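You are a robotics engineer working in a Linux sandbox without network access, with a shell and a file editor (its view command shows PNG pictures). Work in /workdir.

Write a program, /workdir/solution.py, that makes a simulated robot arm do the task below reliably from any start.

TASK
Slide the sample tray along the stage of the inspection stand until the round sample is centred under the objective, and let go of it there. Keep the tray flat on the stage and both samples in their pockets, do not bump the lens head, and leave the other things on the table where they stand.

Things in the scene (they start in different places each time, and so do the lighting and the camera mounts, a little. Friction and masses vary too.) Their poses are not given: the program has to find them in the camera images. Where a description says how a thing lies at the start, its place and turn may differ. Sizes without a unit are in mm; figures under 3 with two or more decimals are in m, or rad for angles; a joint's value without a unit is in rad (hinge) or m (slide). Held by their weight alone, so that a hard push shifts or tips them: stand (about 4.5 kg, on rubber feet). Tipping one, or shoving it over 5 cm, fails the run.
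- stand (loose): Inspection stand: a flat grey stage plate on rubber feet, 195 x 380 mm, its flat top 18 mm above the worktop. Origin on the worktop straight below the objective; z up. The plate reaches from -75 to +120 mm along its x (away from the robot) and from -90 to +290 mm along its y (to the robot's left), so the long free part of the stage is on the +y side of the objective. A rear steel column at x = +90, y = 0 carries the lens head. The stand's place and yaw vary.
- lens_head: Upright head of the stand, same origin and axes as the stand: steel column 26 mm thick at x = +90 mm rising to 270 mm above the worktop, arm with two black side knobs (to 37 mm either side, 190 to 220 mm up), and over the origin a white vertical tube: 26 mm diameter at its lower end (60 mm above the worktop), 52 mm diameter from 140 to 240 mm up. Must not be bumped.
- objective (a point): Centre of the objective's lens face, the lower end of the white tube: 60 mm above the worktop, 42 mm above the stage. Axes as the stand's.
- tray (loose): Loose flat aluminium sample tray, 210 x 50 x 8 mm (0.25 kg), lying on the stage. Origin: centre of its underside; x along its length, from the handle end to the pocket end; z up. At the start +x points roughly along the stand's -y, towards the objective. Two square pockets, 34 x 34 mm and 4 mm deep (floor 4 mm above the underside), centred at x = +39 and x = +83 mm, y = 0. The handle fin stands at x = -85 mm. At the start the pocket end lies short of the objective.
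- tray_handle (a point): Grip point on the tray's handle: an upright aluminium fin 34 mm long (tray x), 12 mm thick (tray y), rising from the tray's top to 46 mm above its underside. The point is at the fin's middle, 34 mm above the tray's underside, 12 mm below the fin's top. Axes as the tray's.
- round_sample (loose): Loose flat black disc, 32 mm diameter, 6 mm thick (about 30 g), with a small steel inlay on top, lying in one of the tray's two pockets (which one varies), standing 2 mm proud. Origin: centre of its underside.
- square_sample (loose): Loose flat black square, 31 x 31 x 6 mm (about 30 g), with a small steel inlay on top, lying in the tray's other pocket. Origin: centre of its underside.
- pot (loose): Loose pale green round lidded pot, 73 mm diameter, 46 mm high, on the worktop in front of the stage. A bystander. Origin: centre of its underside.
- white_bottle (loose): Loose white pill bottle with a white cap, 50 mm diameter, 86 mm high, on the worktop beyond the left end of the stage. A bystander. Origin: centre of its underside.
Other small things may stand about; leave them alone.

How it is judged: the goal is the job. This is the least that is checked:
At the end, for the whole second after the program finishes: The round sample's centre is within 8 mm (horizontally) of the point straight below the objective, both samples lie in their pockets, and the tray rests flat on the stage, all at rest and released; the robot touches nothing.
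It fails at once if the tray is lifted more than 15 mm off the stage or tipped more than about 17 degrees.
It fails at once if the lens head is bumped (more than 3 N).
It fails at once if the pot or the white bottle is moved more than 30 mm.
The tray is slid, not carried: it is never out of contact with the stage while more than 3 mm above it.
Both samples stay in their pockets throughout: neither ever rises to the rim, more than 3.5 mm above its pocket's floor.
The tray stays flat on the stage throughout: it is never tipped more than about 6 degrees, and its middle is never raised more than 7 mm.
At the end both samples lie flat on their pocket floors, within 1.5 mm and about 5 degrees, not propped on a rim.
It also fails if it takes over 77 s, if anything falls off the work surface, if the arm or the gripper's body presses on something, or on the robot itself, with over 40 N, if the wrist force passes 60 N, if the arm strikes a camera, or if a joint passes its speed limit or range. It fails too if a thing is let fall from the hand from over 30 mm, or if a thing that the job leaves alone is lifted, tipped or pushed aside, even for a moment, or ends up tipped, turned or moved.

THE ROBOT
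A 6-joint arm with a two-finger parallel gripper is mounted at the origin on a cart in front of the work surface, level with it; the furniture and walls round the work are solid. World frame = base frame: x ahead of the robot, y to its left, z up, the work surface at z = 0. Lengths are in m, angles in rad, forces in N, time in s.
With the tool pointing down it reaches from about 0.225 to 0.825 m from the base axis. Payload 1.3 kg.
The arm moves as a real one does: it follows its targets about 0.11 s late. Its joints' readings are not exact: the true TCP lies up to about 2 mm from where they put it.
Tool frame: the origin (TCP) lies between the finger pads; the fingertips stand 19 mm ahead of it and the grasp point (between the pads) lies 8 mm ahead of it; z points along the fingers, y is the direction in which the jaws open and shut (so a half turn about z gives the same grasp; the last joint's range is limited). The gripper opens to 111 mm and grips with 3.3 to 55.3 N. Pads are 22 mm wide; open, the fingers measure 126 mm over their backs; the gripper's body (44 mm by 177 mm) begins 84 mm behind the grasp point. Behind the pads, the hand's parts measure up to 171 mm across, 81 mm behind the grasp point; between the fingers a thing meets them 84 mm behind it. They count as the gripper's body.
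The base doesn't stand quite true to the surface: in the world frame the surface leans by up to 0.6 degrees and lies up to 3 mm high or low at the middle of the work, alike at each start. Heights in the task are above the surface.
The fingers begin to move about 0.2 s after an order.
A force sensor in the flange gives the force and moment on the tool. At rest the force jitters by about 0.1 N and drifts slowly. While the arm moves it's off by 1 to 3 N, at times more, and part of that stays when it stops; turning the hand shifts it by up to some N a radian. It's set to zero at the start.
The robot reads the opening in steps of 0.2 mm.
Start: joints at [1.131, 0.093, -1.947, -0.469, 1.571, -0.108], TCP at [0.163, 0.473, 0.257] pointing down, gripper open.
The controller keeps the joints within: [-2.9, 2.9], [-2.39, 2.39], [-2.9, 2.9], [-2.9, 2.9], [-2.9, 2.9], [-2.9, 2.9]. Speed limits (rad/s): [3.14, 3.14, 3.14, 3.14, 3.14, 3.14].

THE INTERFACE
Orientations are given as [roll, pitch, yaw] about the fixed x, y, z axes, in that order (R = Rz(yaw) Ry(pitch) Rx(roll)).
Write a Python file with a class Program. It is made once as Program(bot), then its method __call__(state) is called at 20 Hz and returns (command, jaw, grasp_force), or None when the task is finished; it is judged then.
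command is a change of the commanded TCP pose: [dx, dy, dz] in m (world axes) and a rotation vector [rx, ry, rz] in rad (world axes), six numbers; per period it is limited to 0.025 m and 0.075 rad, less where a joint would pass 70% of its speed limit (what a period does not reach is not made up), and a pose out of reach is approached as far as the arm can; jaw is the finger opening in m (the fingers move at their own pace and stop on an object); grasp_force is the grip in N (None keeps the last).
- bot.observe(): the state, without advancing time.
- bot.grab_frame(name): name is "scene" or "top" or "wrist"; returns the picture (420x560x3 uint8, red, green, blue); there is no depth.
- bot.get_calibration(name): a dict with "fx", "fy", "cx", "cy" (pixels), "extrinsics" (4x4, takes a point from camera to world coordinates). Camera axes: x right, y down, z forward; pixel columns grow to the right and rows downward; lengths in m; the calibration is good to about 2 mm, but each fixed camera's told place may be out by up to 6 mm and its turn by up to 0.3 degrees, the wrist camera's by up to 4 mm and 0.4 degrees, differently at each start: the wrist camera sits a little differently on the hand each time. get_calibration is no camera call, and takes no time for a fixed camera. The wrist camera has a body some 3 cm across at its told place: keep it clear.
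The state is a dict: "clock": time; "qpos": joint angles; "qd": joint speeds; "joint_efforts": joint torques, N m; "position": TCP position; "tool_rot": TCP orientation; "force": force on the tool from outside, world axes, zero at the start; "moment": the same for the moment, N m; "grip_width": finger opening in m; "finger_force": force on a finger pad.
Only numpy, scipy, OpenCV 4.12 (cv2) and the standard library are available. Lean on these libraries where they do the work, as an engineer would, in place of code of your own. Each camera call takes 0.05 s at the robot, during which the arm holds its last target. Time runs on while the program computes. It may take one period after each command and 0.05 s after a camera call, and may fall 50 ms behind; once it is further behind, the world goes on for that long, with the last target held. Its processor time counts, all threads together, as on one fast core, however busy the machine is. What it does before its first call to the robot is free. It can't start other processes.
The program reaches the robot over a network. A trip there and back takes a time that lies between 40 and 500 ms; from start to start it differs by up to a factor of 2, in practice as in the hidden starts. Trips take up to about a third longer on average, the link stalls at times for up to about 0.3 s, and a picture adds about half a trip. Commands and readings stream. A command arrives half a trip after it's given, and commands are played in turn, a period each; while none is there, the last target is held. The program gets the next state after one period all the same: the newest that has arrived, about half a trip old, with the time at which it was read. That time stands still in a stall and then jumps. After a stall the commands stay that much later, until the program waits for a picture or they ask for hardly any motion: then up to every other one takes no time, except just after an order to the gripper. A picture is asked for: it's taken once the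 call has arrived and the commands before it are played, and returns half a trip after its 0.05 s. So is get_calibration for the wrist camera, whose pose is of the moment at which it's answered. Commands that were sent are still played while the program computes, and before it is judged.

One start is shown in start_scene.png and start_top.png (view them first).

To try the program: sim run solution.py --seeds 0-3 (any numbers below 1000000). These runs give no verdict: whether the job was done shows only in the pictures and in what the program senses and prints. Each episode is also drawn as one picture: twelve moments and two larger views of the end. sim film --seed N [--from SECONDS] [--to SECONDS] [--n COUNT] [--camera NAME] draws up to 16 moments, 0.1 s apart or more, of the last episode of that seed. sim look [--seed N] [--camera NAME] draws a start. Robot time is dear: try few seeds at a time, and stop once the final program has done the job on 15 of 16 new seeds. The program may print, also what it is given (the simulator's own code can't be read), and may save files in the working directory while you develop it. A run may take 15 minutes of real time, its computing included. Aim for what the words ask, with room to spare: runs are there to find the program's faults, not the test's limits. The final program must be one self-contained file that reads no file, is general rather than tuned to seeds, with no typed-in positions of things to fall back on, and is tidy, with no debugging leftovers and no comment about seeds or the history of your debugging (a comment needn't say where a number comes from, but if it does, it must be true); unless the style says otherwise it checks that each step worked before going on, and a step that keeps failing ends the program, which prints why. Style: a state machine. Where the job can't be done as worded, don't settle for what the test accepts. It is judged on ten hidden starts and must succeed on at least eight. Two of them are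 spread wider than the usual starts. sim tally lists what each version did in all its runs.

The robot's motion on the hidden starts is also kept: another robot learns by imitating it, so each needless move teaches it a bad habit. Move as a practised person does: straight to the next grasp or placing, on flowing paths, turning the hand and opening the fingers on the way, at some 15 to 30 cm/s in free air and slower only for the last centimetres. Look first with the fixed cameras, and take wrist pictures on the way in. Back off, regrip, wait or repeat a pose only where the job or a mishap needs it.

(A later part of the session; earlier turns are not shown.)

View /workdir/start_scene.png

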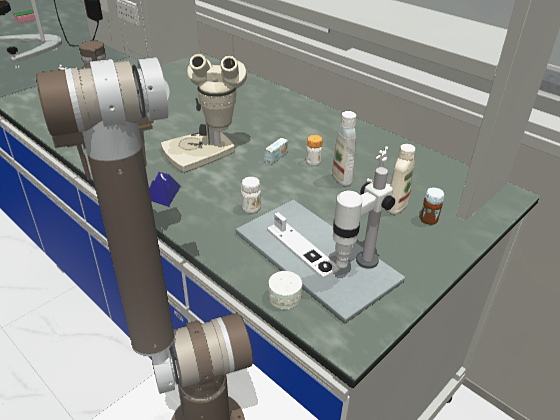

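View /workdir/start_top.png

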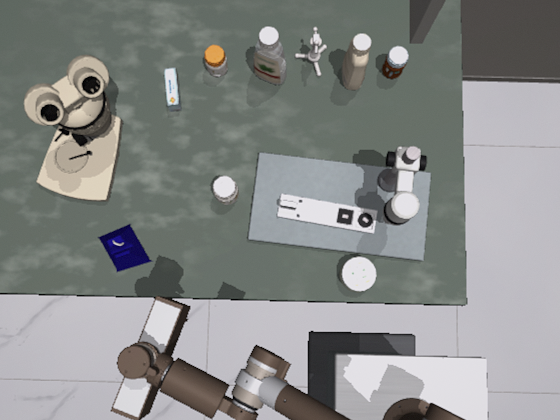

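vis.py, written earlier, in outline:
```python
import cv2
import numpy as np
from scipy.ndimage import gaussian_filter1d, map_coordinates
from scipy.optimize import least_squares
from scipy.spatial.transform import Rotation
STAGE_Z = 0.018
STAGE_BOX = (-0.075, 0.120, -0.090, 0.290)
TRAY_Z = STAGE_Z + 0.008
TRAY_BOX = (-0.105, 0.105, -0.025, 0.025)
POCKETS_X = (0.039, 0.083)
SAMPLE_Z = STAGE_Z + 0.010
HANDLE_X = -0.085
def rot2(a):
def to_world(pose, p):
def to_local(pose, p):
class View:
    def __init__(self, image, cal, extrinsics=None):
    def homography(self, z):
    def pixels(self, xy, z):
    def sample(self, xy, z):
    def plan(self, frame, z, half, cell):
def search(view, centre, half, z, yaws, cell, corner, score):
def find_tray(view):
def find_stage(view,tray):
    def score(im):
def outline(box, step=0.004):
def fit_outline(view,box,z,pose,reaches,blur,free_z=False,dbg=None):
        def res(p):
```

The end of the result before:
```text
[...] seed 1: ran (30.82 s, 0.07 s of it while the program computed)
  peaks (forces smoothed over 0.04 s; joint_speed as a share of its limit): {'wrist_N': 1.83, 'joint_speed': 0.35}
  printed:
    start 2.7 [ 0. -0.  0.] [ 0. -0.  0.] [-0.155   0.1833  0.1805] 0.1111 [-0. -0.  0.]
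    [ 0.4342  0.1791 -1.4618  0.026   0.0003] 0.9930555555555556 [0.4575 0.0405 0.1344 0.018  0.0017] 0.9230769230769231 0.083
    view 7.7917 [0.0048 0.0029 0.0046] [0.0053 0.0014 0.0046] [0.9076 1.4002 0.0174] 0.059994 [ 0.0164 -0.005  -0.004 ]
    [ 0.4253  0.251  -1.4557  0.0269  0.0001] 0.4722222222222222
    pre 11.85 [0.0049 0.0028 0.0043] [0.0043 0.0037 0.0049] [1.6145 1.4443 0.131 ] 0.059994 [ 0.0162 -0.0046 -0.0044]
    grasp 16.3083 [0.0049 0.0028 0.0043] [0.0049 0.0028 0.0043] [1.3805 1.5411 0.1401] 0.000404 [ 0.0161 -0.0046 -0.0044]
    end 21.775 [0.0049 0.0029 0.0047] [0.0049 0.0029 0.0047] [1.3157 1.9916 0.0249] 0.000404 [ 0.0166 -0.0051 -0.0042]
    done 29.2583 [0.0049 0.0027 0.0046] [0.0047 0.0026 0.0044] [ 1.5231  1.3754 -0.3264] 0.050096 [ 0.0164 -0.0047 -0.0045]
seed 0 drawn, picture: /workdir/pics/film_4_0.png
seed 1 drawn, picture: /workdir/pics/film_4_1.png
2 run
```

```bash
cd /workdir; cat > show.py <<'E'
import pickle,glob,sys,cv2,numpy as np
F=sorted(glob.glob('data/p*'))
d=pickle.load(open(F[int(sys.argv[1])],'rb'))
cv2.imwrite('m.png',np.vstack([np.hstack([d[t][n][...,::-1] for n in ('wrist','top','scene')]) for t in ('view','grasp','end')]))
for t in ('start','view','grasp'):
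    from scipy.spatial.transform import Rotation as R
    s=d[t]['st'];T=np.eye(4);T[:3,:3]=R.from_euler('xyz',s['tool_rot']).as_matrix();T[:3,3]=s['position']
    print(np.round(np.linalg.inv(T)@d[t]['wrist_cal']['extrinsics'],4))
for ph,s,p in d['log'][:12]: print(ph,s['clock'],s['position']-p,s['tool_rot'])
E
python3 show.py 0
```

View /workdir/m.png

```text
[[ 0.0015 -0.9703 -0.242   0.0677]
 [ 1.      0.0012  0.0014 -0.0089]
 [-0.0011 -0.242   0.9703 -0.1466]
 [ 0.      0.      0.      1.    ]]
[[-5.400e-03 -9.701e-01 -2.425e-01  6.400e-02]
 [ 1.000e+00 -5.600e-03  1.000e-04 -5.600e-03]
 [-1.500e-03 -2.425e-01  9.702e-01 -1.466e-01]
 [ 0.000e+00  0.000e+00  0.000e+00  1.000e+00]]
[[ 0.0015 -0.9703 -0.242   0.0676]
 [ 1.      0.0012  0.0014 -0.009 ]
 [-0.0011 -0.242   0.9703 -0.1466]
 [ 0.      0.      0.      1.    ]]
start 0.0 [0. 0. 0.] [-3.13477491  0.01579316  1.24331664]
app 2.3833 [-6.46375179e-05  1.91502045e-06  3.64801555e-06] [-3.13479926  0.01582469  1.24327465]
app 2.45 [-0.00048081  0.00010668  0.00011395] [-3.13479685  0.01576144  1.24329406]
app 2.5 [-0.00152655  0.00036122  0.00030557] [-3.13476836  0.015817    1.24326126]
app 2.55 [-0.00345437  0.00085311  0.00069709] [-3.13482959  0.01583533  1.24328476]
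app 2.6 [-0.0064757   0.00163041  0.00134088] [-3.13480283  0.01576942  1.24326346]
app 2.65 [-0.01075487  0.00269374  0.00219   ] [-3.1347959   0.01583348  1.24328827]
app 2.6917 [-0.01635425  0.00412105  0.00335677] [-3.13483515  0.0157937   1.24330363]
app 2.75 [-0.02336969  0.00589497  0.00479145] [-3.13477345  0.01580435  1.24325601]
app 2.7917 [-0.03186054  0.00804597  0.00654705] [-3.13477913  0.01578788  1.24324006]
app 2.8333 [-0.04178948  0.01054093  0.00855918] [-3.1348004   0.01584977  1.24328964]
app 2.8917 [-0.05313933  0.01342708  0.01089204] [-3.13476712  0.01582966  1.24330652]
```

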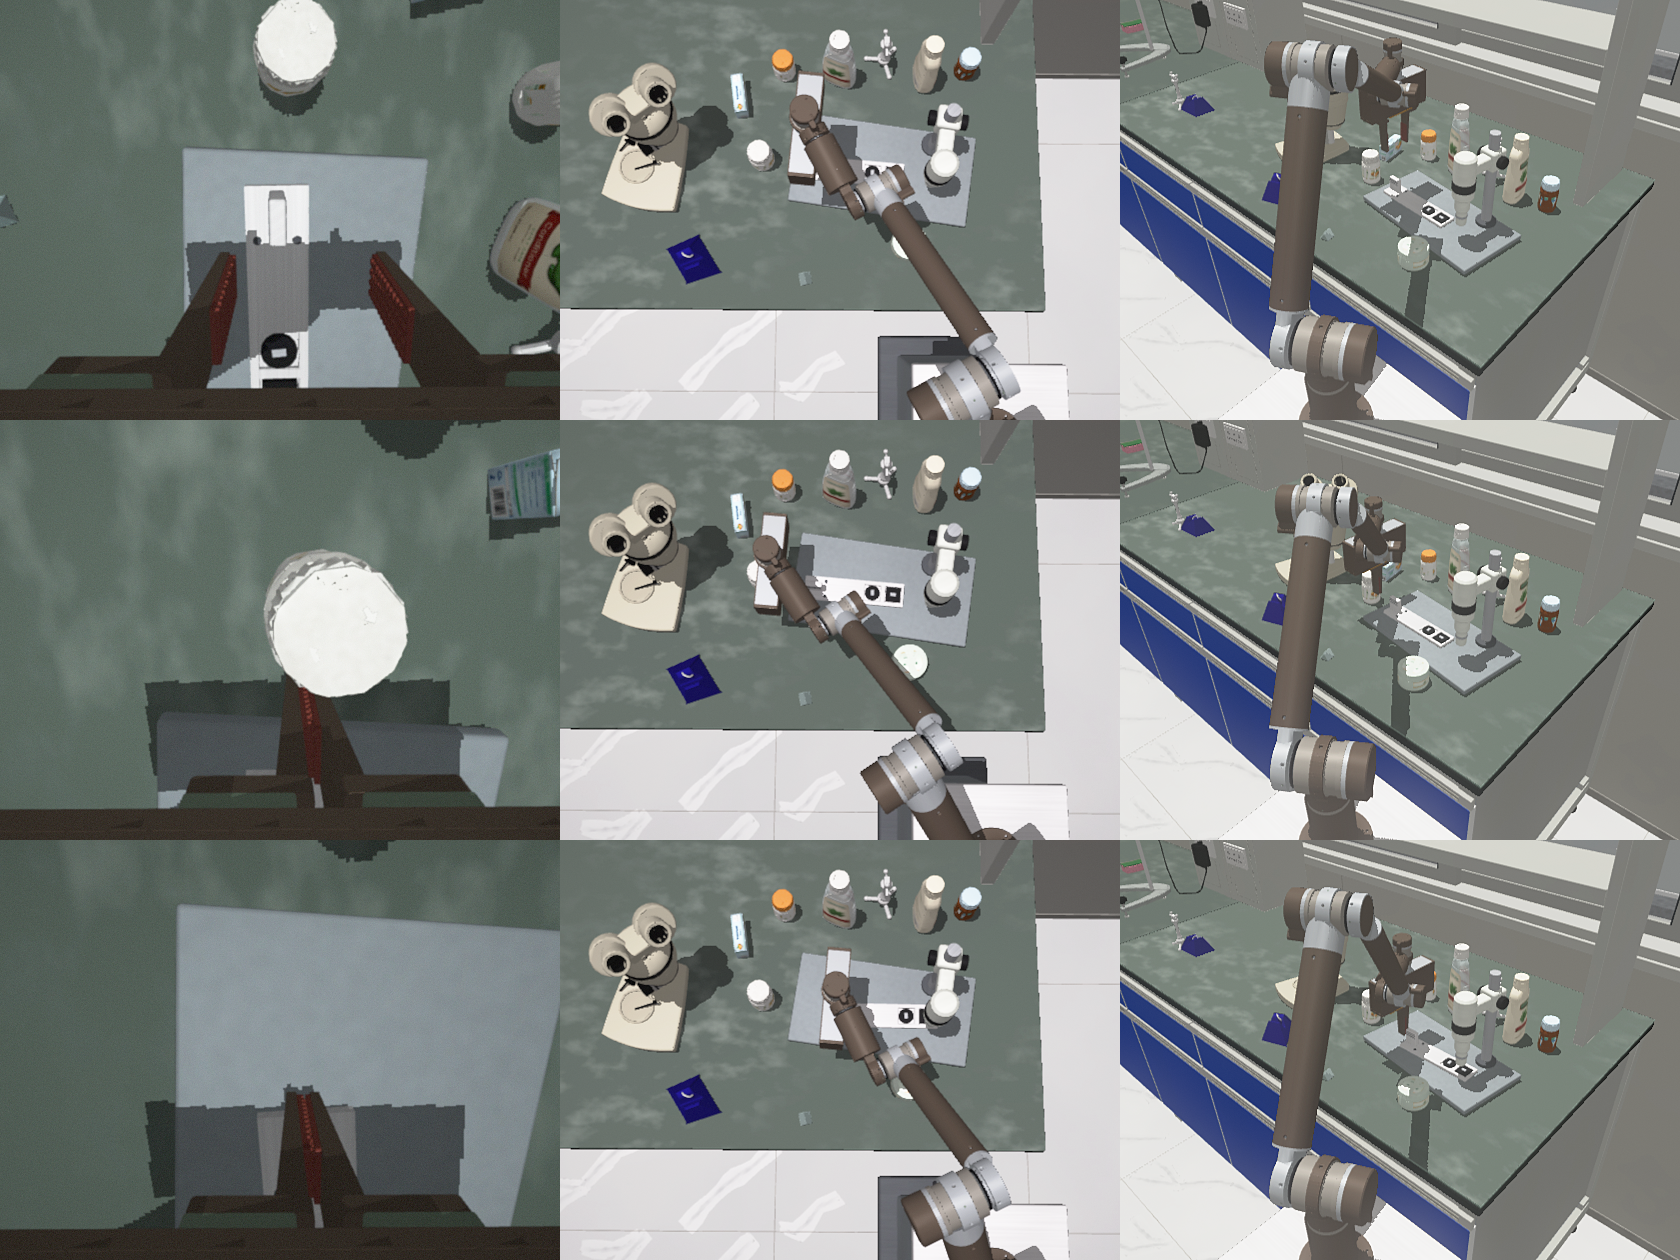

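```bash
cd /workdir; cat > t2.py <<'E'
from vis import *
import pickle,glob
np.set_printoptions(precision=4,suppress=True,linewidth=200)
O=[]
for f in sorted(glob.glob('data/p*')):
    d=pickle.load(open(f,'rb'))
    for k in ('wrist_st','top_st','scene_st','st'): print(k,d['view'][k]['clock'],d['view'][k]['position'],d['view'][k]['qpos'],d['view'][k]['qd'])
    L=d['log']
    for i,(ph,s,p) in enumerate(L[:72]): print(ph,round(s['clock'],3),s['position'],p,s['qpos'],s['force'])
    v=View(d['start']['top'],d['start']['top_cal']); _,t=find_tray(v);t,q=fit_outline(v,TRAY_BOX,TRAY_Z,t,(0.01,0.005),0.001)
    w=View(d['view']['wrist'],d['view']['wrist_cal'])
    g={}
    print(t,fit_outline(w,TRAY_BOX,TRAY_Z,t,(0.02,),0.0007,free_z=True,dbg=g))
    im=cv2.resize(w.image[...,::-1],None,fx=2,fy=2,interpolation=cv2.INTER_CUBIC)
    for u in w.pixels(to_world(t,outline(TRAY_BOX)[0]),TRAY_Z): cv2.circle(im,tuple(np.round(u*2+.5).astype(int)),1,(255,0,0),-1)
    for u,r in zip(g['uv'],g['r']): cv2.circle(im,tuple(np.round(u*2+.5).astype(int)),2,(0,255,0) if abs(r)<.0015 else (0,0,255),-1)
    O.append(im)
cv2.imwrite('m.png',np.hstack(O))
E
python3 t2.py
```

View /workdir/m.png

```text
wrist_st 5.0167 [0.5671 0.3693 0.1749] [ 0.4954  0.5762 -1.5331 -0.5531  1.5787 -0.9802] [ 0.0026  0.0062  0.0032  0.0018  0.0063 -0.0007]
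top_st 6.1083 [0.5648 0.3731 0.1746] [ 0.5015  0.5769 -1.5325 -0.553   1.5803 -0.9802] [ 0.0043 -0.0004 -0.0017  0.0005 -0.0043 -0.0021]
scene_st 6.7917 [0.5642 0.374  0.1746] [ 0.5031  0.5769 -1.5325 -0.553   1.5803 -0.9802] [ 0.0011  0.0006  0.0016 -0.0002  0.0017 -0.0003]
st 6.7917 [0.5642 0.374  0.1746] [ 0.5031  0.5769 -1.5325 -0.553   1.5803 -0.9802] [ 0.0011  0.0006  0.0016 -0.0002  0.0017 -0.0003]
start 0.0 [0.158  0.4698 0.2529] [0.158  0.4698 0.2529] [ 1.1357  0.0928 -1.9541 -0.4596  1.5759 -0.1076] [0. 0. 0.]
app 2.383 [0.158  0.4698 0.2529] [0.1581 0.4698 0.2528] [ 1.1357  0.0928 -1.9541 -0.4596  1.5759 -0.1076] [ 0.2057  0.0253 -0.2553]
app 2.45 [0.158  0.4698 0.2529] [0.1585 0.4697 0.2528] [ 1.1357  0.0928 -1.9541 -0.4596  1.5759 -0.1076] [ 0.103   0.1648 -0.2298]
app 2.5 [0.158  0.4698 0.2529] [0.1596 0.4694 0.2525] [ 1.1357  0.0928 -1.9541 -0.4596  1.5759 -0.1076] [ 0.1059 -0.0006  0.0507]
app 2.55 [0.158  0.4698 0.2528] [0.1615 0.469  0.2521] [ 1.1357  0.0928 -1.9541 -0.4596  1.5758 -0.1076] [ 0.1722 -0.0429 -0.3201]
app 2.6 [0.158  0.4698 0.2529] [0.1645 0.4682 0.2515] [ 1.1357  0.0928 -1.9541 -0.4597  1.5759 -0.1076] [ 0.1504  0.0892 -0.0726]
app 2.65 [0.158  0.4698 0.2528] [0.1688 0.4671 0.2507] [ 1.1357  0.0928 -1.9541 -0.4596  1.5759 -0.1076] [ 0.3565  0.0692 -0.2718]
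app 2.692 [0.158  0.4698 0.2529] [0.1744 0.4657 0.2495] [ 1.1357  0.0928 -1.9541 -0.4597  1.5758 -0.1076] [ 0.2439  0.0993 -0.2164]
app 2.75 [0.158  0.4698 0.2529] [0.1814 0.4639 0.2481] [ 1.1356  0.0928 -1.9541 -0.4597  1.5759 -0.1076] [-0.0066  0.0426 -0.1688]
app 2.792 [0.158  0.4698 0.2529] [0.1899 0.4618 0.2463] [ 1.1357  0.0928 -1.9541 -0.4596  1.5759 -0.1076] [ 0.2163  0.1918 -0.1764]
app 2.833 [0.158  0.4698 0.2528] [0.1998 0.4593 0.2443] [ 1.1357  0.0928 -1.9541 -0.4596  1.5758 -0.1076] [ 0.2844  0.0183 -0.1299]
app 2.892 [0.158  0.4698 0.2528] [0.2112 0.4564 0.242 ] [ 1.1357  0.0928 -1.9541 -0.4596  1.5759 -0.1076] [ 0.1695 -0.1766 -0.1881]
app 2.95 [0.158  0.4698 0.2529] [0.2239 0.4532 0.2393] [ 1.1356  0.0928 -1.9541 -0.4597  1.576  -0.1085] [ 0.1242  0.1131 -0.116 ]
app 3.0 [0.1588 0.4697 0.2529] [0.2378 0.4496 0.2365] [ 1.1342  0.0928 -1.9542 -0.4607  1.5758 -0.1111] [-0.6131 -0.6053 -0.2729]
app 3.05 [0.1611 0.4696 0.2535] [0.253  0.4458 0.2334] [ 1.1304  0.0928 -1.9541 -0.4638  1.5746 -0.1158] [-0.1736 -0.1737  0.1101]
app 3.092 [0.1637 0.4694 0.254 ] [0.2691 0.4417 0.2301] [ 1.1256  0.0927 -1.954  -0.4668  1.5741 -0.1216] [-0.4725  1.1075  0.1651]
app 3.15 [0.1686 0.4685 0.2546] [0.2862 0.4374 0.2266] [ 1.1161  0.0928 -1.9542 -0.4709  1.5735 -0.1331] [-0.5815  0.1761 -0.6494]
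app 3.2 [0.1744 0.4675 0.2552] [0.3039 0.4329 0.2229] [ 1.1051  0.0932 -1.954  -0.4757  1.5728 -0.1465] [-1.1964 -0.4145  0.2446]
app 3.25 [0.1813 0.4663 0.2548] [0.3223 0.4283 0.2191] [ 1.0915  0.0959 -1.9538 -0.4812  1.5728 -0.1633] [-0.5753  0.2007  1.0134]
app 3.3 [0.1893 0.4641 0.2531] [0.3409 0.4236 0.2153] [ 1.0754  0.1004 -1.9542 -0.4854  1.5728 -0.1837] [-0.8567 -0.1596 -0.5238]
app 3.35 [0.1987 0.4619 0.2514] [0.3598 0.4188 0.2114] [ 1.0568  0.1059 -1.954  -0.4918  1.5728 -0.2076] [-1.2124 -0.7843  0.5117]
app 3.383 [0.2057 0.4602 0.2501] [0.3787 0.414  0.2076] [ 1.0429  0.1102 -1.9538 -0.4967  1.5728 -0.2254] [-0.9896  0.2542 -0.032 ]
app 3.433 [0.2171 0.4569 0.2472] [0.3974 0.4093 0.2037] [ 1.0201  0.1183 -1.9539 -0.5039  1.5728 -0.2549] [-1.1951  0.411   1.0374]
app 3.492 [0.232  0.4528 0.2434] [0.4157 0.4046 0.2   ] [ 0.9907  0.1302 -1.9522 -0.5127  1.5727 -0.2932] [-0.945   1.026  -0.7153]
app 3.542 [0.2464 0.4493 0.2405] [0.4335 0.4001 0.1963] [ 0.9634  0.142  -1.9483 -0.5215  1.5727 -0.3288] [-0.4631 -0.0994 -1.3795]
app 3.592 [0.2619 0.4456 0.2375] [0.4506 0.3958 0.1928] [ 0.9346  0.1558 -1.9424 -0.5305  1.5727 -0.3667] [-1.3761  0.8145  0.1017]
app 3.65 [0.2811 0.4408 0.2336] [0.4667 0.3917 0.1895] [ 0.8994  0.1744 -1.9333 -0.5406  1.5726 -0.4131] [-1.7794  0.3046 -0.4801]
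app 3.692 [0.2956 0.4372 0.2306] [0.4818 0.3879 0.1864] [ 0.8737  0.1893 -1.9251 -0.5477  1.5726 -0.4473] [-1.247  -0.521   0.2848]
app 3.75 [0.3166 0.432  0.2264] [0.4958 0.3844 0.1835] [ 0.8373  0.2122 -1.9108 -0.5571  1.5724 -0.4961] [-1.0556  0.2801 -0.3066]
app 3.8 [0.3351 0.4274 0.2226] [0.5085 0.3812 0.1809] [ 0.8062  0.2337 -1.896  -0.5643  1.5724 -0.538 ] [-0.5564 -0.2486  0.7833]
app 3.833 [0.3476 0.4242 0.2201] [0.5199 0.3783 0.1786] [ 0.7857  0.2487 -1.8849 -0.5686  1.5724 -0.5658] [-0.3786 -0.109   0.6898]
app 3.9 [0.3726 0.4179 0.215 ] [0.5298 0.3758 0.1765] [ 0.7458  0.2804 -1.8596 -0.5758  1.5729 -0.6204] [-0.839  -0.3823 -1.1369]
app 3.95 [0.3913 0.4132 0.2112] [0.5383 0.3736 0.1748] [ 0.7171  0.3052 -1.8383 -0.5797  1.5734 -0.66  ] [-1.0969  0.8151 -0.4429]
app 3.992 [0.4067 0.4093 0.208 ] [0.5453 0.3719 0.1734] [ 0.6943  0.3262 -1.8191 -0.582   1.5738 -0.6917] [-1.439   1.2901  0.8263]
app 4.042 [0.4248 0.4047 0.2043] [0.5509 0.3704 0.1722] [ 0.6683  0.3516 -1.7948 -0.5837  1.5739 -0.7281] [-1.2832  0.0986  0.8577]
app 4.1 [0.4453 0.3991 0.2001] [0.5552 0.3694 0.1713] [ 0.6403  0.381  -1.7653 -0.5839  1.5722 -0.7679] [-0.8691 -0.5205  0.0328]
app 4.142 [0.4596 0.3951 0.1973] [0.5582 0.3686 0.1707] [ 0.6216  0.4016 -1.7437 -0.5839  1.5701 -0.7944] [-1.2974 -1.2392 -0.6153]
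app 4.2 [0.4789 0.3897 0.1938] [0.5601 0.3681 0.1703] [ 0.5971  0.4293 -1.7134 -0.5839  1.5672 -0.8286] [-0.5007 -0.5977  0.8514]
app 4.25 [0.4945 0.3851 0.1913] [0.5612 0.3678 0.1701] [ 0.5775  0.4516 -1.6877 -0.5829  1.5658 -0.855 ] [-1.0277 -0.502   0.7309]
app 4.283 [0.5041 0.382  0.1895] [0.5616 0.3677 0.17  ] [ 0.565   0.4657 -1.6712 -0.581   1.5659 -0.8712] [-1.2762  0.2963  0.1137]
app 4.342 [0.5197 0.3763 0.1865] [0.5616 0.3677 0.17  ] [ 0.5442  0.4886 -1.6439 -0.5766  1.5666 -0.8966] [-1.8447 -0.1265 -0.7451]
down 6.833 [0.5642 0.374  0.1746] [0.5616 0.3678 0.1699] [ 0.5031  0.5769 -1.5325 -0.553   1.5803 -0.9802] [-1.8489  0.3033  0.1307]
down 6.883 [0.5642 0.3741 0.1746] [0.5616 0.3682 0.1693] [ 0.5031  0.5769 -1.5324 -0.553   1.5803 -0.9802] [-1.7268  0.2108 -0.0372]
down 6.925 [0.5642 0.374  0.1746] [0.5616 0.3692 0.1677] [ 0.5031  0.5769 -1.5325 -0.553   1.5803 -0.9802] [-1.6714  0.3657 -0.0937]
down 6.992 [0.5642 0.374  0.1746] [0.5616 0.371  0.165 ] [ 0.5031  0.5769 -1.5325 -0.553   1.5803 -0.9802] [-1.4206  0.2794  0.0888]
down 7.033 [0.5642 0.374  0.1746] [0.5616 0.3735 0.161 ] [ 0.5031  0.5769 -1.5325 -0.553   1.5803 -0.9802] [-1.5391 -0.017  -0.0145]
down 7.083 [0.5642 0.374  0.1747] [0.5615 0.377  0.1557] [ 0.5031  0.5769 -1.5324 -0.5529  1.5803 -0.9802] [-1.4225  0.1707 -0.1442]
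down 7.142 [0.5642 0.374  0.1746] [0.5614 0.3812 0.1491] [ 0.5031  0.5769 -1.5325 -0.553   1.5803 -0.9802] [-1.5603  0.1607  0.1211]
down 7.183 [0.5642 0.374  0.1746] [0.5614 0.3862 0.1415] [ 0.5031  0.5769 -1.5325 -0.553   1.5803 -0.9802] [-1.8163  0.3204  0.0456]
down 7.242 [0.5642 0.374  0.1746] [0.5613 0.3917 0.133 ] [ 0.5031  0.5769 -1.5325 -0.553   1.5803 -0.9802] [-1.4961  0.2871 -0.0207]
down 7.292 [0.5642 0.374  0.1746] [0.5612 0.3976 0.1239] [ 0.5031  0.5769 -1.5325 -0.553   1.5803 -0.9802] [-1.7323  0.4492 -0.1093]
down 7.333 [0.5642 0.374  0.1746] [0.5611 0.4036 0.1145] [ 0.5031  0.577  -1.5324 -0.5531  1.5803 -0.9802] [-1.8268  0.1565  0.0343]
down 7.392 [0.5644 0.3742 0.1738] [0.561  0.4097 0.1051] [ 0.5032  0.5786 -1.5319 -0.5533  1.5803 -0.9796] [-1.7559  0.2825  1.0741]
down 7.433 [0.5645 0.3744 0.1722] [0.561  0.4156 0.096 ] [ 0.5034  0.5813 -1.5317 -0.5543  1.5801 -0.9785] [-1.8049  0.028   0.4396]
down 7.492 [0.5651 0.3755 0.1691] [0.5609 0.4211 0.0875] [ 0.5045  0.5876 -1.5315 -0.5605  1.5801 -0.9762] [-1.6851  0.3808  1.0489]
down 7.542 [0.5656 0.377  0.1656] [0.5608 0.4261 0.0799] [ 0.506   0.5946 -1.5312 -0.5677  1.5801 -0.9737] [-1.4924  0.6536  0.4277]
down 7.583 [0.5661 0.3787 0.1621] [0.5607 0.4303 0.0733] [ 0.5078  0.6019 -1.5306 -0.5748  1.5801 -0.971 ] [-1.1903 -0.0859  0.15  ]
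down 7.633 [0.5671 0.3813 0.157 ] [0.5607 0.4337 0.068 ] [ 0.5105  0.6129 -1.5291 -0.5856  1.5801 -0.967 ] [-2.0542  0.0193  0.5902]
down 7.683 [0.568  0.3845 0.1503] [0.5607 0.4363 0.064 ] [ 0.5139  0.6269 -1.5272 -0.5981  1.5801 -0.9622] [-2.6404 -0.1017  1.0238]
down 7.742 [0.5689 0.3888 0.1407] [0.5606 0.4381 0.0613] [ 0.5191  0.6466 -1.5242 -0.6139  1.5791 -0.9557] [-1.5156 -0.3064  0.7499]
down 7.783 [0.5686 0.3935 0.1332] [0.5606 0.4391 0.0597] [ 0.525   0.662  -1.5215 -0.6258  1.5798 -0.9507] [-1.1346  0.4523  0.0577]
down 7.825 [0.5679 0.399  0.1254] [0.5606 0.4395 0.0591] [ 0.5321  0.6784 -1.518  -0.6381  1.5807 -0.9456] [-1.6079  0.8126 -0.0928]
down 7.892 [0.5671 0.4078 0.1128] [0.5606 0.4396 0.059 ] [ 0.5435  0.7053 -1.5109 -0.6574  1.5808 -0.9372] [-1.1325  0.8535  0.722 ]
close 10.383 [0.5657 0.4424 0.0634] [0.5606 0.4396 0.059 ] [ 0.5865  0.8184 -1.4662 -0.7287  1.5792 -0.9038] [-1.9642  0.1018  0.3871]
close 10.433 [0.5656 0.4424 0.0633] [0.5606 0.4396 0.059 ] [ 0.5865  0.8184 -1.4662 -0.7287  1.5792 -0.9038] [-1.758  -0.0025  0.2369]
close 10.483 [0.5656 0.4424 0.0633] [0.5606 0.4396 0.059 ] [ 0.5865  0.8184 -1.4662 -0.7287  1.5792 -0.9038] [-1.6791  0.1673  0.352 ]
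close 10.525 [0.5656 0.4424 0.0634] [0.5606 0.4396 0.059 ] [ 0.5865  0.8184 -1.4661 -0.7288  1.5792 -0.9038] [-1.8545  0.1437  0.3237]
close 10.583 [0.5656 0.4424 0.0633] [0.5606 0.4396 0.059 ] [ 0.5865  0.8184 -1.4662 -0.7287  1.5792 -0.9038] [-1.8134  0.1302  0.2951]
close 10.625 [0.5656 0.4424 0.0633] [0.5606 0.4396 0.059 ] [ 0.5866  0.8184 -1.4662 -0.7287  1.5792 -0.9038] [-1.9171  0.1736  0.4198]
close 10.675 [0.5656 0.4424 0.0633] [0.5606 0.4396 0.059 ] [ 0.5865  0.8184 -1.4662 -0.7287  1.5792 -0.9038] [-1.8431  0.2005  0.4789]
close 10.733 [0.5656 0.4424 0.0633] [0.5606 0.4396 0.059 ] [ 0.5866  0.8184 -1.4662 -0.7287  1.5792 -0.9039] [-1.8385  0.1017  0.1072]
close 10.775 [0.5656 0.4424 0.0633] [0.5606 0.4396 0.059 ] [ 0.5865  0.8184 -1.4662 -0.7286  1.5791 -0.9038] [-1.8012  0.2306  0.3322]
[ 0.5541  0.2831 -1.6601  0.026  -0.0003] (array([ 0.5574,  0.3561, -1.6407,  0.3215,  0.0249]), np.float64(0.8125))
wrist_st 5.6333 [0.4303 0.265  0.1746] [ 0.4409  0.2293 -2.0845 -0.7543  1.5823 -1.2334] [ 0.0007  0.0058  0.0031 -0.001   0.0074  0.0001]
top_st 6.9583 [0.4297 0.2666 0.1746] [ 0.4438  0.23   -2.0839 -0.7546  1.5834 -1.2319] [ 0.0003  0.      0.0011  0.0009  0.0015 -0.0007]
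scene_st 7.7917 [0.4297 0.2666 0.1746] [ 0.4437  0.23   -2.0839 -0.7546  1.5834 -1.2319] [ 0.0009 -0.0004 -0.0017  0.     -0.0019 -0.0015]
st 7.7917 [0.4297 0.2666 0.1746] [ 0.4437  0.23   -2.0839 -0.7546  1.5834 -1.2319] [ 0.0009 -0.0004 -0.0017  0.     -0.0019 -0.0015]
start 0.0 [0.158  0.4698 0.2528] [0.158  0.4698 0.2528] [ 1.1357  0.0928 -1.9541 -0.4597  1.5759 -0.1076] [0. 0. 0.]
app 2.825 [0.158  0.4698 0.2528] [0.1581 0.4698 0.2528] [ 1.1357  0.0928 -1.9541 -0.4596  1.5759 -0.1076] [0.0325 0.1371 0.0971]
app 2.883 [0.158  0.4698 0.2529] [0.1583 0.4696 0.2527] [ 1.1356  0.0928 -1.9541 -0.4597  1.5759 -0.1076] [-0.2806  0.1855  0.1695]
app 2.933 [0.158  0.4698 0.2529] [0.159  0.4691 0.2525] [ 1.1356  0.0928 -1.9541 -0.4597  1.5759 -0.1076] [-0.2186  0.0592  0.2174]
app 2.983 [0.158  0.4698 0.2529] [0.1603 0.4681 0.2521] [ 1.1356  0.0927 -1.9541 -0.4597  1.5758 -0.1076] [-0.1917  0.2157  0.0788]
app 3.025 [0.158  0.4698 0.2529] [0.1623 0.4665 0.2515] [ 1.1357  0.0928 -1.9541 -0.4596  1.5759 -0.1076] [-0.0009 -0.0711  0.2229]
app 3.067 [0.158  0.4698 0.2529] [0.1651 0.4643 0.2506] [ 1.1357  0.0928 -1.9541 -0.4597  1.5758 -0.1076] [-0.2519  0.0137  0.2282]
app 3.133 [0.158  0.4698 0.2529] [0.1688 0.4615 0.2495] [ 1.1356  0.0928 -1.9541 -0.4597  1.5759 -0.1076] [-0.3296  0.0808  0.3952]
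app 3.183 [0.158  0.4698 0.2528] [0.1735 0.4579 0.248 ] [ 1.1357  0.0928 -1.9541 -0.4597  1.5759 -0.1076] [-0.0806  0.3146  0.1685]
app 3.217 [0.158  0.4698 0.2529] [0.1791 0.4536 0.2463] [ 1.1357  0.0928 -1.9541 -0.4597  1.5758 -0.1076] [-0.0392  0.1893  0.2262]
app 3.258 [0.158  0.4698 0.2529] [0.1857 0.4485 0.2443] [ 1.1356  0.0928 -1.9541 -0.4597  1.5759 -0.1076] [0.0253 0.1121 0.2124]
app 3.325 [0.158  0.4698 0.2529] [0.1932 0.4427 0.2419] [ 1.1357  0.0928 -1.9541 -0.4597  1.5759 -0.1076] [-0.1244  0.1482  0.2105]
app 3.375 [0.158  0.4698 0.2529] [0.2015 0.4362 0.2393] [ 1.1357  0.0928 -1.9541 -0.4596  1.5759 -0.1076] [-0.2188  0.2203  0.1397]
app 3.425 [0.158  0.4698 0.2529] [0.2108 0.4291 0.2365] [ 1.1357  0.0928 -1.9541 -0.4597  1.5759 -0.1076] [-0.0742  0.2787  0.1252]
app 3.483 [0.1581 0.4698 0.2528] [0.2208 0.4213 0.2334] [ 1.1356  0.0928 -1.9541 -0.4596  1.5759 -0.1088] [-0.018   0.3407  0.0762]
app 3.517 [0.1583 0.4698 0.2529] [0.2315 0.4131 0.23  ] [ 1.135   0.0928 -1.9543 -0.4604  1.5763 -0.1107] [-0.9728  0.507  -0.2267]
app 3.575 [0.1606 0.4698 0.254 ] [0.2427 0.4044 0.2265] [ 1.1315  0.0919 -1.9542 -0.464   1.5746 -0.1161] [-0.197   0.2142 -0.5478]
app 3.625 [0.1633 0.4697 0.2553] [0.2545 0.3953 0.2229] [ 1.1266  0.0905 -1.9543 -0.4685  1.5741 -0.1235] [ 0.0374  0.3577 -0.5066]
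app 3.683 [0.1669 0.4682 0.2556] [0.2666 0.3859 0.2191] [ 1.1193  0.0887 -1.9571 -0.4729  1.5729 -0.1339] [-0.2898  0.4765 -0.4318]
app 3.733 [0.17   0.466  0.2547] [0.279  0.3764 0.2153] [ 1.1115  0.0872 -1.9621 -0.477   1.5734 -0.1466] [-0.3232  0.8395 -0.2612]
app 3.783 [0.1745 0.4628 0.2534] [0.2915 0.3667 0.2114] [ 1.1006  0.0852 -1.9688 -0.4821  1.5726 -0.1633] [0.1083 1.0896 0.2344]
app 3.833 [0.1797 0.4589 0.2518] [0.304  0.3571 0.2075] [ 1.0876  0.0829 -1.9768 -0.4881  1.5727 -0.1841] [-0.422   0.6366 -0.2975]
app 3.883 [0.1857 0.4543 0.25  ] [0.3163 0.3475 0.2037] [ 1.0722  0.0804 -1.9861 -0.4951  1.5727 -0.2091] [-0.4781  0.3987 -0.0658]
app 3.925 [0.1916 0.4499 0.2482] [0.3284 0.3382 0.1999] [ 1.0573  0.0782 -1.9946 -0.502   1.5726 -0.233 ] [-1.0384  0.5781 -1.0142]
app 3.983 [0.2007 0.4429 0.2454] [0.3402 0.3291 0.1963] [ 1.0338  0.0753 -2.0075 -0.5126  1.5727 -0.2713] [-0.7866  1.1775 -0.3029]
app 4.033 [0.2095 0.4362 0.2428] [0.3515 0.3204 0.1928] [ 1.0111  0.0732 -2.0193 -0.5229  1.5727 -0.3081] [-0.2534  1.7475 -0.535 ]
app 4.083 [0.2191 0.4289 0.2399] [0.3622 0.3121 0.1895] [ 0.986   0.0716 -2.0314 -0.5341  1.5726 -0.3487] [-0.0871  0.6088  0.0566]
app 4.133 [0.2294 0.421  0.2367] [0.3722 0.3044 0.1864] [ 0.9589  0.0707 -2.0436 -0.5461  1.5726 -0.3926] [0.3009 1.1125 0.2583]
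app 4.183 [0.2404 0.4126 0.2334] [0.3814 0.2973 0.1835] [ 0.9298  0.0708 -2.0555 -0.5587  1.5726 -0.4396] [-0.092   0.511  -0.0036]
app 4.225 [0.2499 0.4051 0.2307] [0.3898 0.2908 0.1809] [ 0.9044  0.0708 -2.0653 -0.5694  1.5724 -0.4808] [ 0.7423  0.1604 -0.8807]
app 4.283 [0.2637 0.3945 0.2278] [0.3973 0.285  0.1786] [ 0.8673  0.0708 -2.0777 -0.5854  1.5725 -0.541 ] [ 0.626   1.2216 -0.5456]
app 4.333 [0.276  0.3852 0.2257] [0.4039 0.2799 0.1765] [ 0.8346  0.0714 -2.0869 -0.5999  1.5728 -0.5943] [0.1061 0.0214 1.2661]
app 4.383 [0.2885 0.3759 0.2228] [0.4095 0.2756 0.1748] [ 0.8014  0.0754 -2.0946 -0.6143  1.5736 -0.6486] [0.7232 1.6698 1.3401]
app 4.408 [0.2947 0.371  0.221 ] [0.4141 0.272  0.1734] [ 0.7846  0.0781 -2.0984 -0.6211  1.5737 -0.6759] [0.1286 1.1516 1.5831]
app 4.475 [0.3111 0.3581 0.2158] [0.4178 0.2691 0.1722] [ 0.7404  0.0877 -2.1064 -0.6392  1.5746 -0.7483] [0.8142 1.0153 0.3335]
app 4.533 [0.3255 0.3471 0.2116] [0.4206 0.267  0.1713] [ 0.7025  0.0979 -2.1109 -0.655   1.5753 -0.8105] [1.5891 1.1854 0.5423]
app 4.583 [0.3375 0.3378 0.2079] [0.4226 0.2654 0.1707] [ 0.6712  0.1079 -2.1132 -0.6677  1.5752 -0.8614] [1.2924 0.3456 0.9775]
app 4.633 [0.3494 0.3285 0.2044] [0.4239 0.2644 0.1703] [ 0.6412  0.1187 -2.1141 -0.6797  1.5736 -0.91  ] [2.851  1.323  0.0195]
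app 4.675 [0.359  0.3207 0.2015] [0.4246 0.2639 0.1701] [ 0.6175  0.128  -2.114  -0.6891  1.5706 -0.9486] [ 1.6667  0.0512 -0.3565]
app 4.717 [0.3681 0.3129 0.1985] [0.4249 0.2637 0.17  ] [ 0.5948  0.1374 -2.1139 -0.6981  1.5669 -0.9852] [1.7461 0.7509 0.4448]
app 4.767 [0.3775 0.3042 0.1945] [0.4249 0.2636 0.17  ] [ 0.5683  0.1488 -2.114  -0.7073  1.5682 -1.0261] [1.5505 1.1875 0.1358]
down 7.825 [0.4297 0.2666 0.1746] [0.4249 0.2637 0.1699] [ 0.4437  0.23   -2.0839 -0.7547  1.5834 -1.2319] [1.0694 1.6655 0.1627]
down 7.892 [0.4297 0.2666 0.1747] [0.4249 0.2641 0.1693] [ 0.4437  0.2299 -2.0839 -0.7547  1.5835 -1.2319] [1.0186 1.4079 0.0668]
down 7.942 [0.4297 0.2666 0.1746] [0.4247 0.2651 0.1677] [ 0.4438  0.23   -2.0839 -0.7546  1.5835 -1.2319] [1.0434 1.4662 0.0866]
down 7.983 [0.4297 0.2666 0.1746] [0.4245 0.2669 0.165 ] [ 0.4438  0.23   -2.0839 -0.7546  1.5835 -1.2319] [0.9367 1.3713 0.0754]
down 8.042 [0.4297 0.2666 0.1746] [0.4242 0.2695 0.161 ] [ 0.4438  0.23   -2.0838 -0.7546  1.5835 -1.2319] [0.9502 1.2928 0.1677]
down 8.092 [0.4297 0.2666 0.1746] [0.4237 0.2729 0.1557] [ 0.4438  0.23   -2.0838 -0.7546  1.5834 -1.2319] [0.9697 1.4155 0.2531]
down 8.133 [0.4297 0.2666 0.1746] [0.4232 0.2771 0.1491] [ 0.4438  0.23   -2.0838 -0.7546  1.5835 -1.2319] [0.976  1.5957 0.0437]
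down 8.167 [0.4297 0.2666 0.1746] [0.4225 0.2821 0.1415] [ 0.4438  0.23   -2.0839 -0.7547  1.5835 -1.2319] [0.9807 1.5647 0.079 ]
down 8.233 [0.4297 0.2666 0.1747] [0.4218 0.2876 0.133 ] [ 0.4437  0.2299 -2.0839 -0.7547  1.5834 -1.2319] [ 1.0965  1.6167 -0.0308]
down 8.283 [0.4297 0.2666 0.1746] [0.421  0.2935 0.1239] [ 0.4437  0.23   -2.0839 -0.7547  1.5834 -1.2319] [0.9827 1.58   0.0333]
down 8.342 [0.4297 0.2666 0.1746] [0.4202 0.2996 0.1145] [ 0.4437  0.23   -2.0838 -0.7546  1.5834 -1.2319] [1.2458 1.4208 0.1416]
down 8.392 [0.4297 0.2666 0.1746] [0.4194 0.3056 0.1051] [ 0.4437  0.23   -2.0839 -0.7546  1.5835 -1.2319] [1.0694 1.4014 0.1188]
down 8.433 [0.4299 0.2667 0.1747] [0.4186 0.3115 0.096 ] [ 0.4438  0.2302 -2.0838 -0.7555  1.5833 -1.2315] [1.0025 1.5157 0.0851]
down 8.483 [0.43   0.267  0.1744] [0.4179 0.317  0.0875] [ 0.4443  0.2313 -2.0838 -0.757   1.5833 -1.231 ] [1.1784 1.4219 0.0692]
down 8.542 [0.4303 0.268  0.1735] [0.4173 0.322  0.0799] [ 0.4459  0.2344 -2.0837 -0.7611  1.5832 -1.2295] [1.0598 1.517  0.0539]
down 8.592 [0.4307 0.2696 0.172 ] [0.4167 0.3262 0.0733] [ 0.4484  0.2396 -2.0837 -0.7681  1.5832 -1.2269] [1.0854 1.456  0.2885]
down 8.642 [0.4313 0.272  0.1695] [0.4163 0.3296 0.068 ] [ 0.4522  0.248  -2.0837 -0.7784  1.583  -1.2229] [0.9552 1.0207 0.5155]
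down 8.692 [0.4319 0.2756 0.1659] [0.4159 0.3322 0.064 ] [ 0.4579  0.2596 -2.0838 -0.7928  1.5832 -1.2176] [1.3803 1.1514 0.1585]
down 8.725 [0.432  0.2782 0.1626] [0.4157 0.334  0.0613] [ 0.4625  0.2689 -2.0848 -0.8045  1.5832 -1.2132] [1.6606 1.198  0.5116]
down 8.792 [0.4313 0.2841 0.1535] [0.4156 0.335  0.0597] [ 0.4734  0.2923 -2.0884 -0.831   1.5832 -1.2029] [1.8506 1.1474 0.2091]
down 8.842 [0.4305 0.2893 0.1454] [0.4155 0.3354 0.0591] [ 0.4829  0.3133 -2.0912 -0.8542  1.5833 -1.1939] [1.7945 0.394  0.7643]
down 8.883 [0.4299 0.294  0.1382] [0.4155 0.3355 0.059 ] [ 0.4915  0.3324 -2.093  -0.875   1.5833 -1.1859] [1.2235 0.6246 0.1137]
close 11.908 [0.4204 0.3383 0.0633] [0.4155 0.3355 0.059 ] [ 0.5736  0.5346 -2.09   -1.0664  1.5819 -1.1077] [1.6197 1.5936 0.0076]
close 11.958 [0.4204 0.3383 0.0633] [0.4155 0.3355 0.059 ] [ 0.5736  0.5346 -2.09   -1.0665  1.5819 -1.1078] [1.5864 1.5047 0.122 ]
close 12.008 [0.4204 0.3383 0.0633] [0.4155 0.3355 0.059 ] [ 0.5737  0.5346 -2.09   -1.0664  1.5819 -1.1078] [1.6891 1.3271 0.0604]
close 12.042 [0.4204 0.3383 0.0633] [0.4155 0.3355 0.059 ] [ 0.5737  0.5347 -2.09   -1.0665  1.5819 -1.1078] [1.8533 1.3751 0.0223]
close 12.108 [0.4204 0.3383 0.0633] [0.4155 0.3355 0.059 ] [ 0.5737  0.5346 -2.09   -1.0665  1.5819 -1.1078] [ 1.5129  1.2996 -0.0026]
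close 12.133 [0.4204 0.3383 0.0633] [0.4155 0.3355 0.059 ] [ 0.5737  0.5346 -2.09   -1.0665  1.5819 -1.1078] [ 1.4694  1.4087 -0.0418]
close 12.2 [0.4204 0.3383 0.0633] [0.4155 0.3355 0.059 ] [ 0.5737  0.5346 -2.09   -1.0665  1.5819 -1.1078] [ 1.6533  1.621  -0.1979]
close 12.242 [0.4204 0.3383 0.0633] [0.4155 0.3355 0.059 ] [ 0.5737  0.5346 -2.09   -1.0665  1.5819 -1.1078] [1.6315 1.4057 0.1954]
close 12.308 [0.4204 0.3383 0.0633] [0.4155 0.3355 0.059 ] [ 0.5737  0.5346 -2.0901 -1.0665  1.5819 -1.1078] [1.5929 1.5955 0.0041]
[ 0.4342  0.1791 -1.4618  0.026   0.0003] (array([ 0.4227,  0.2505, -1.4515,  0.3204,  0.0248]), np.float64(0.8194444444444444))
```

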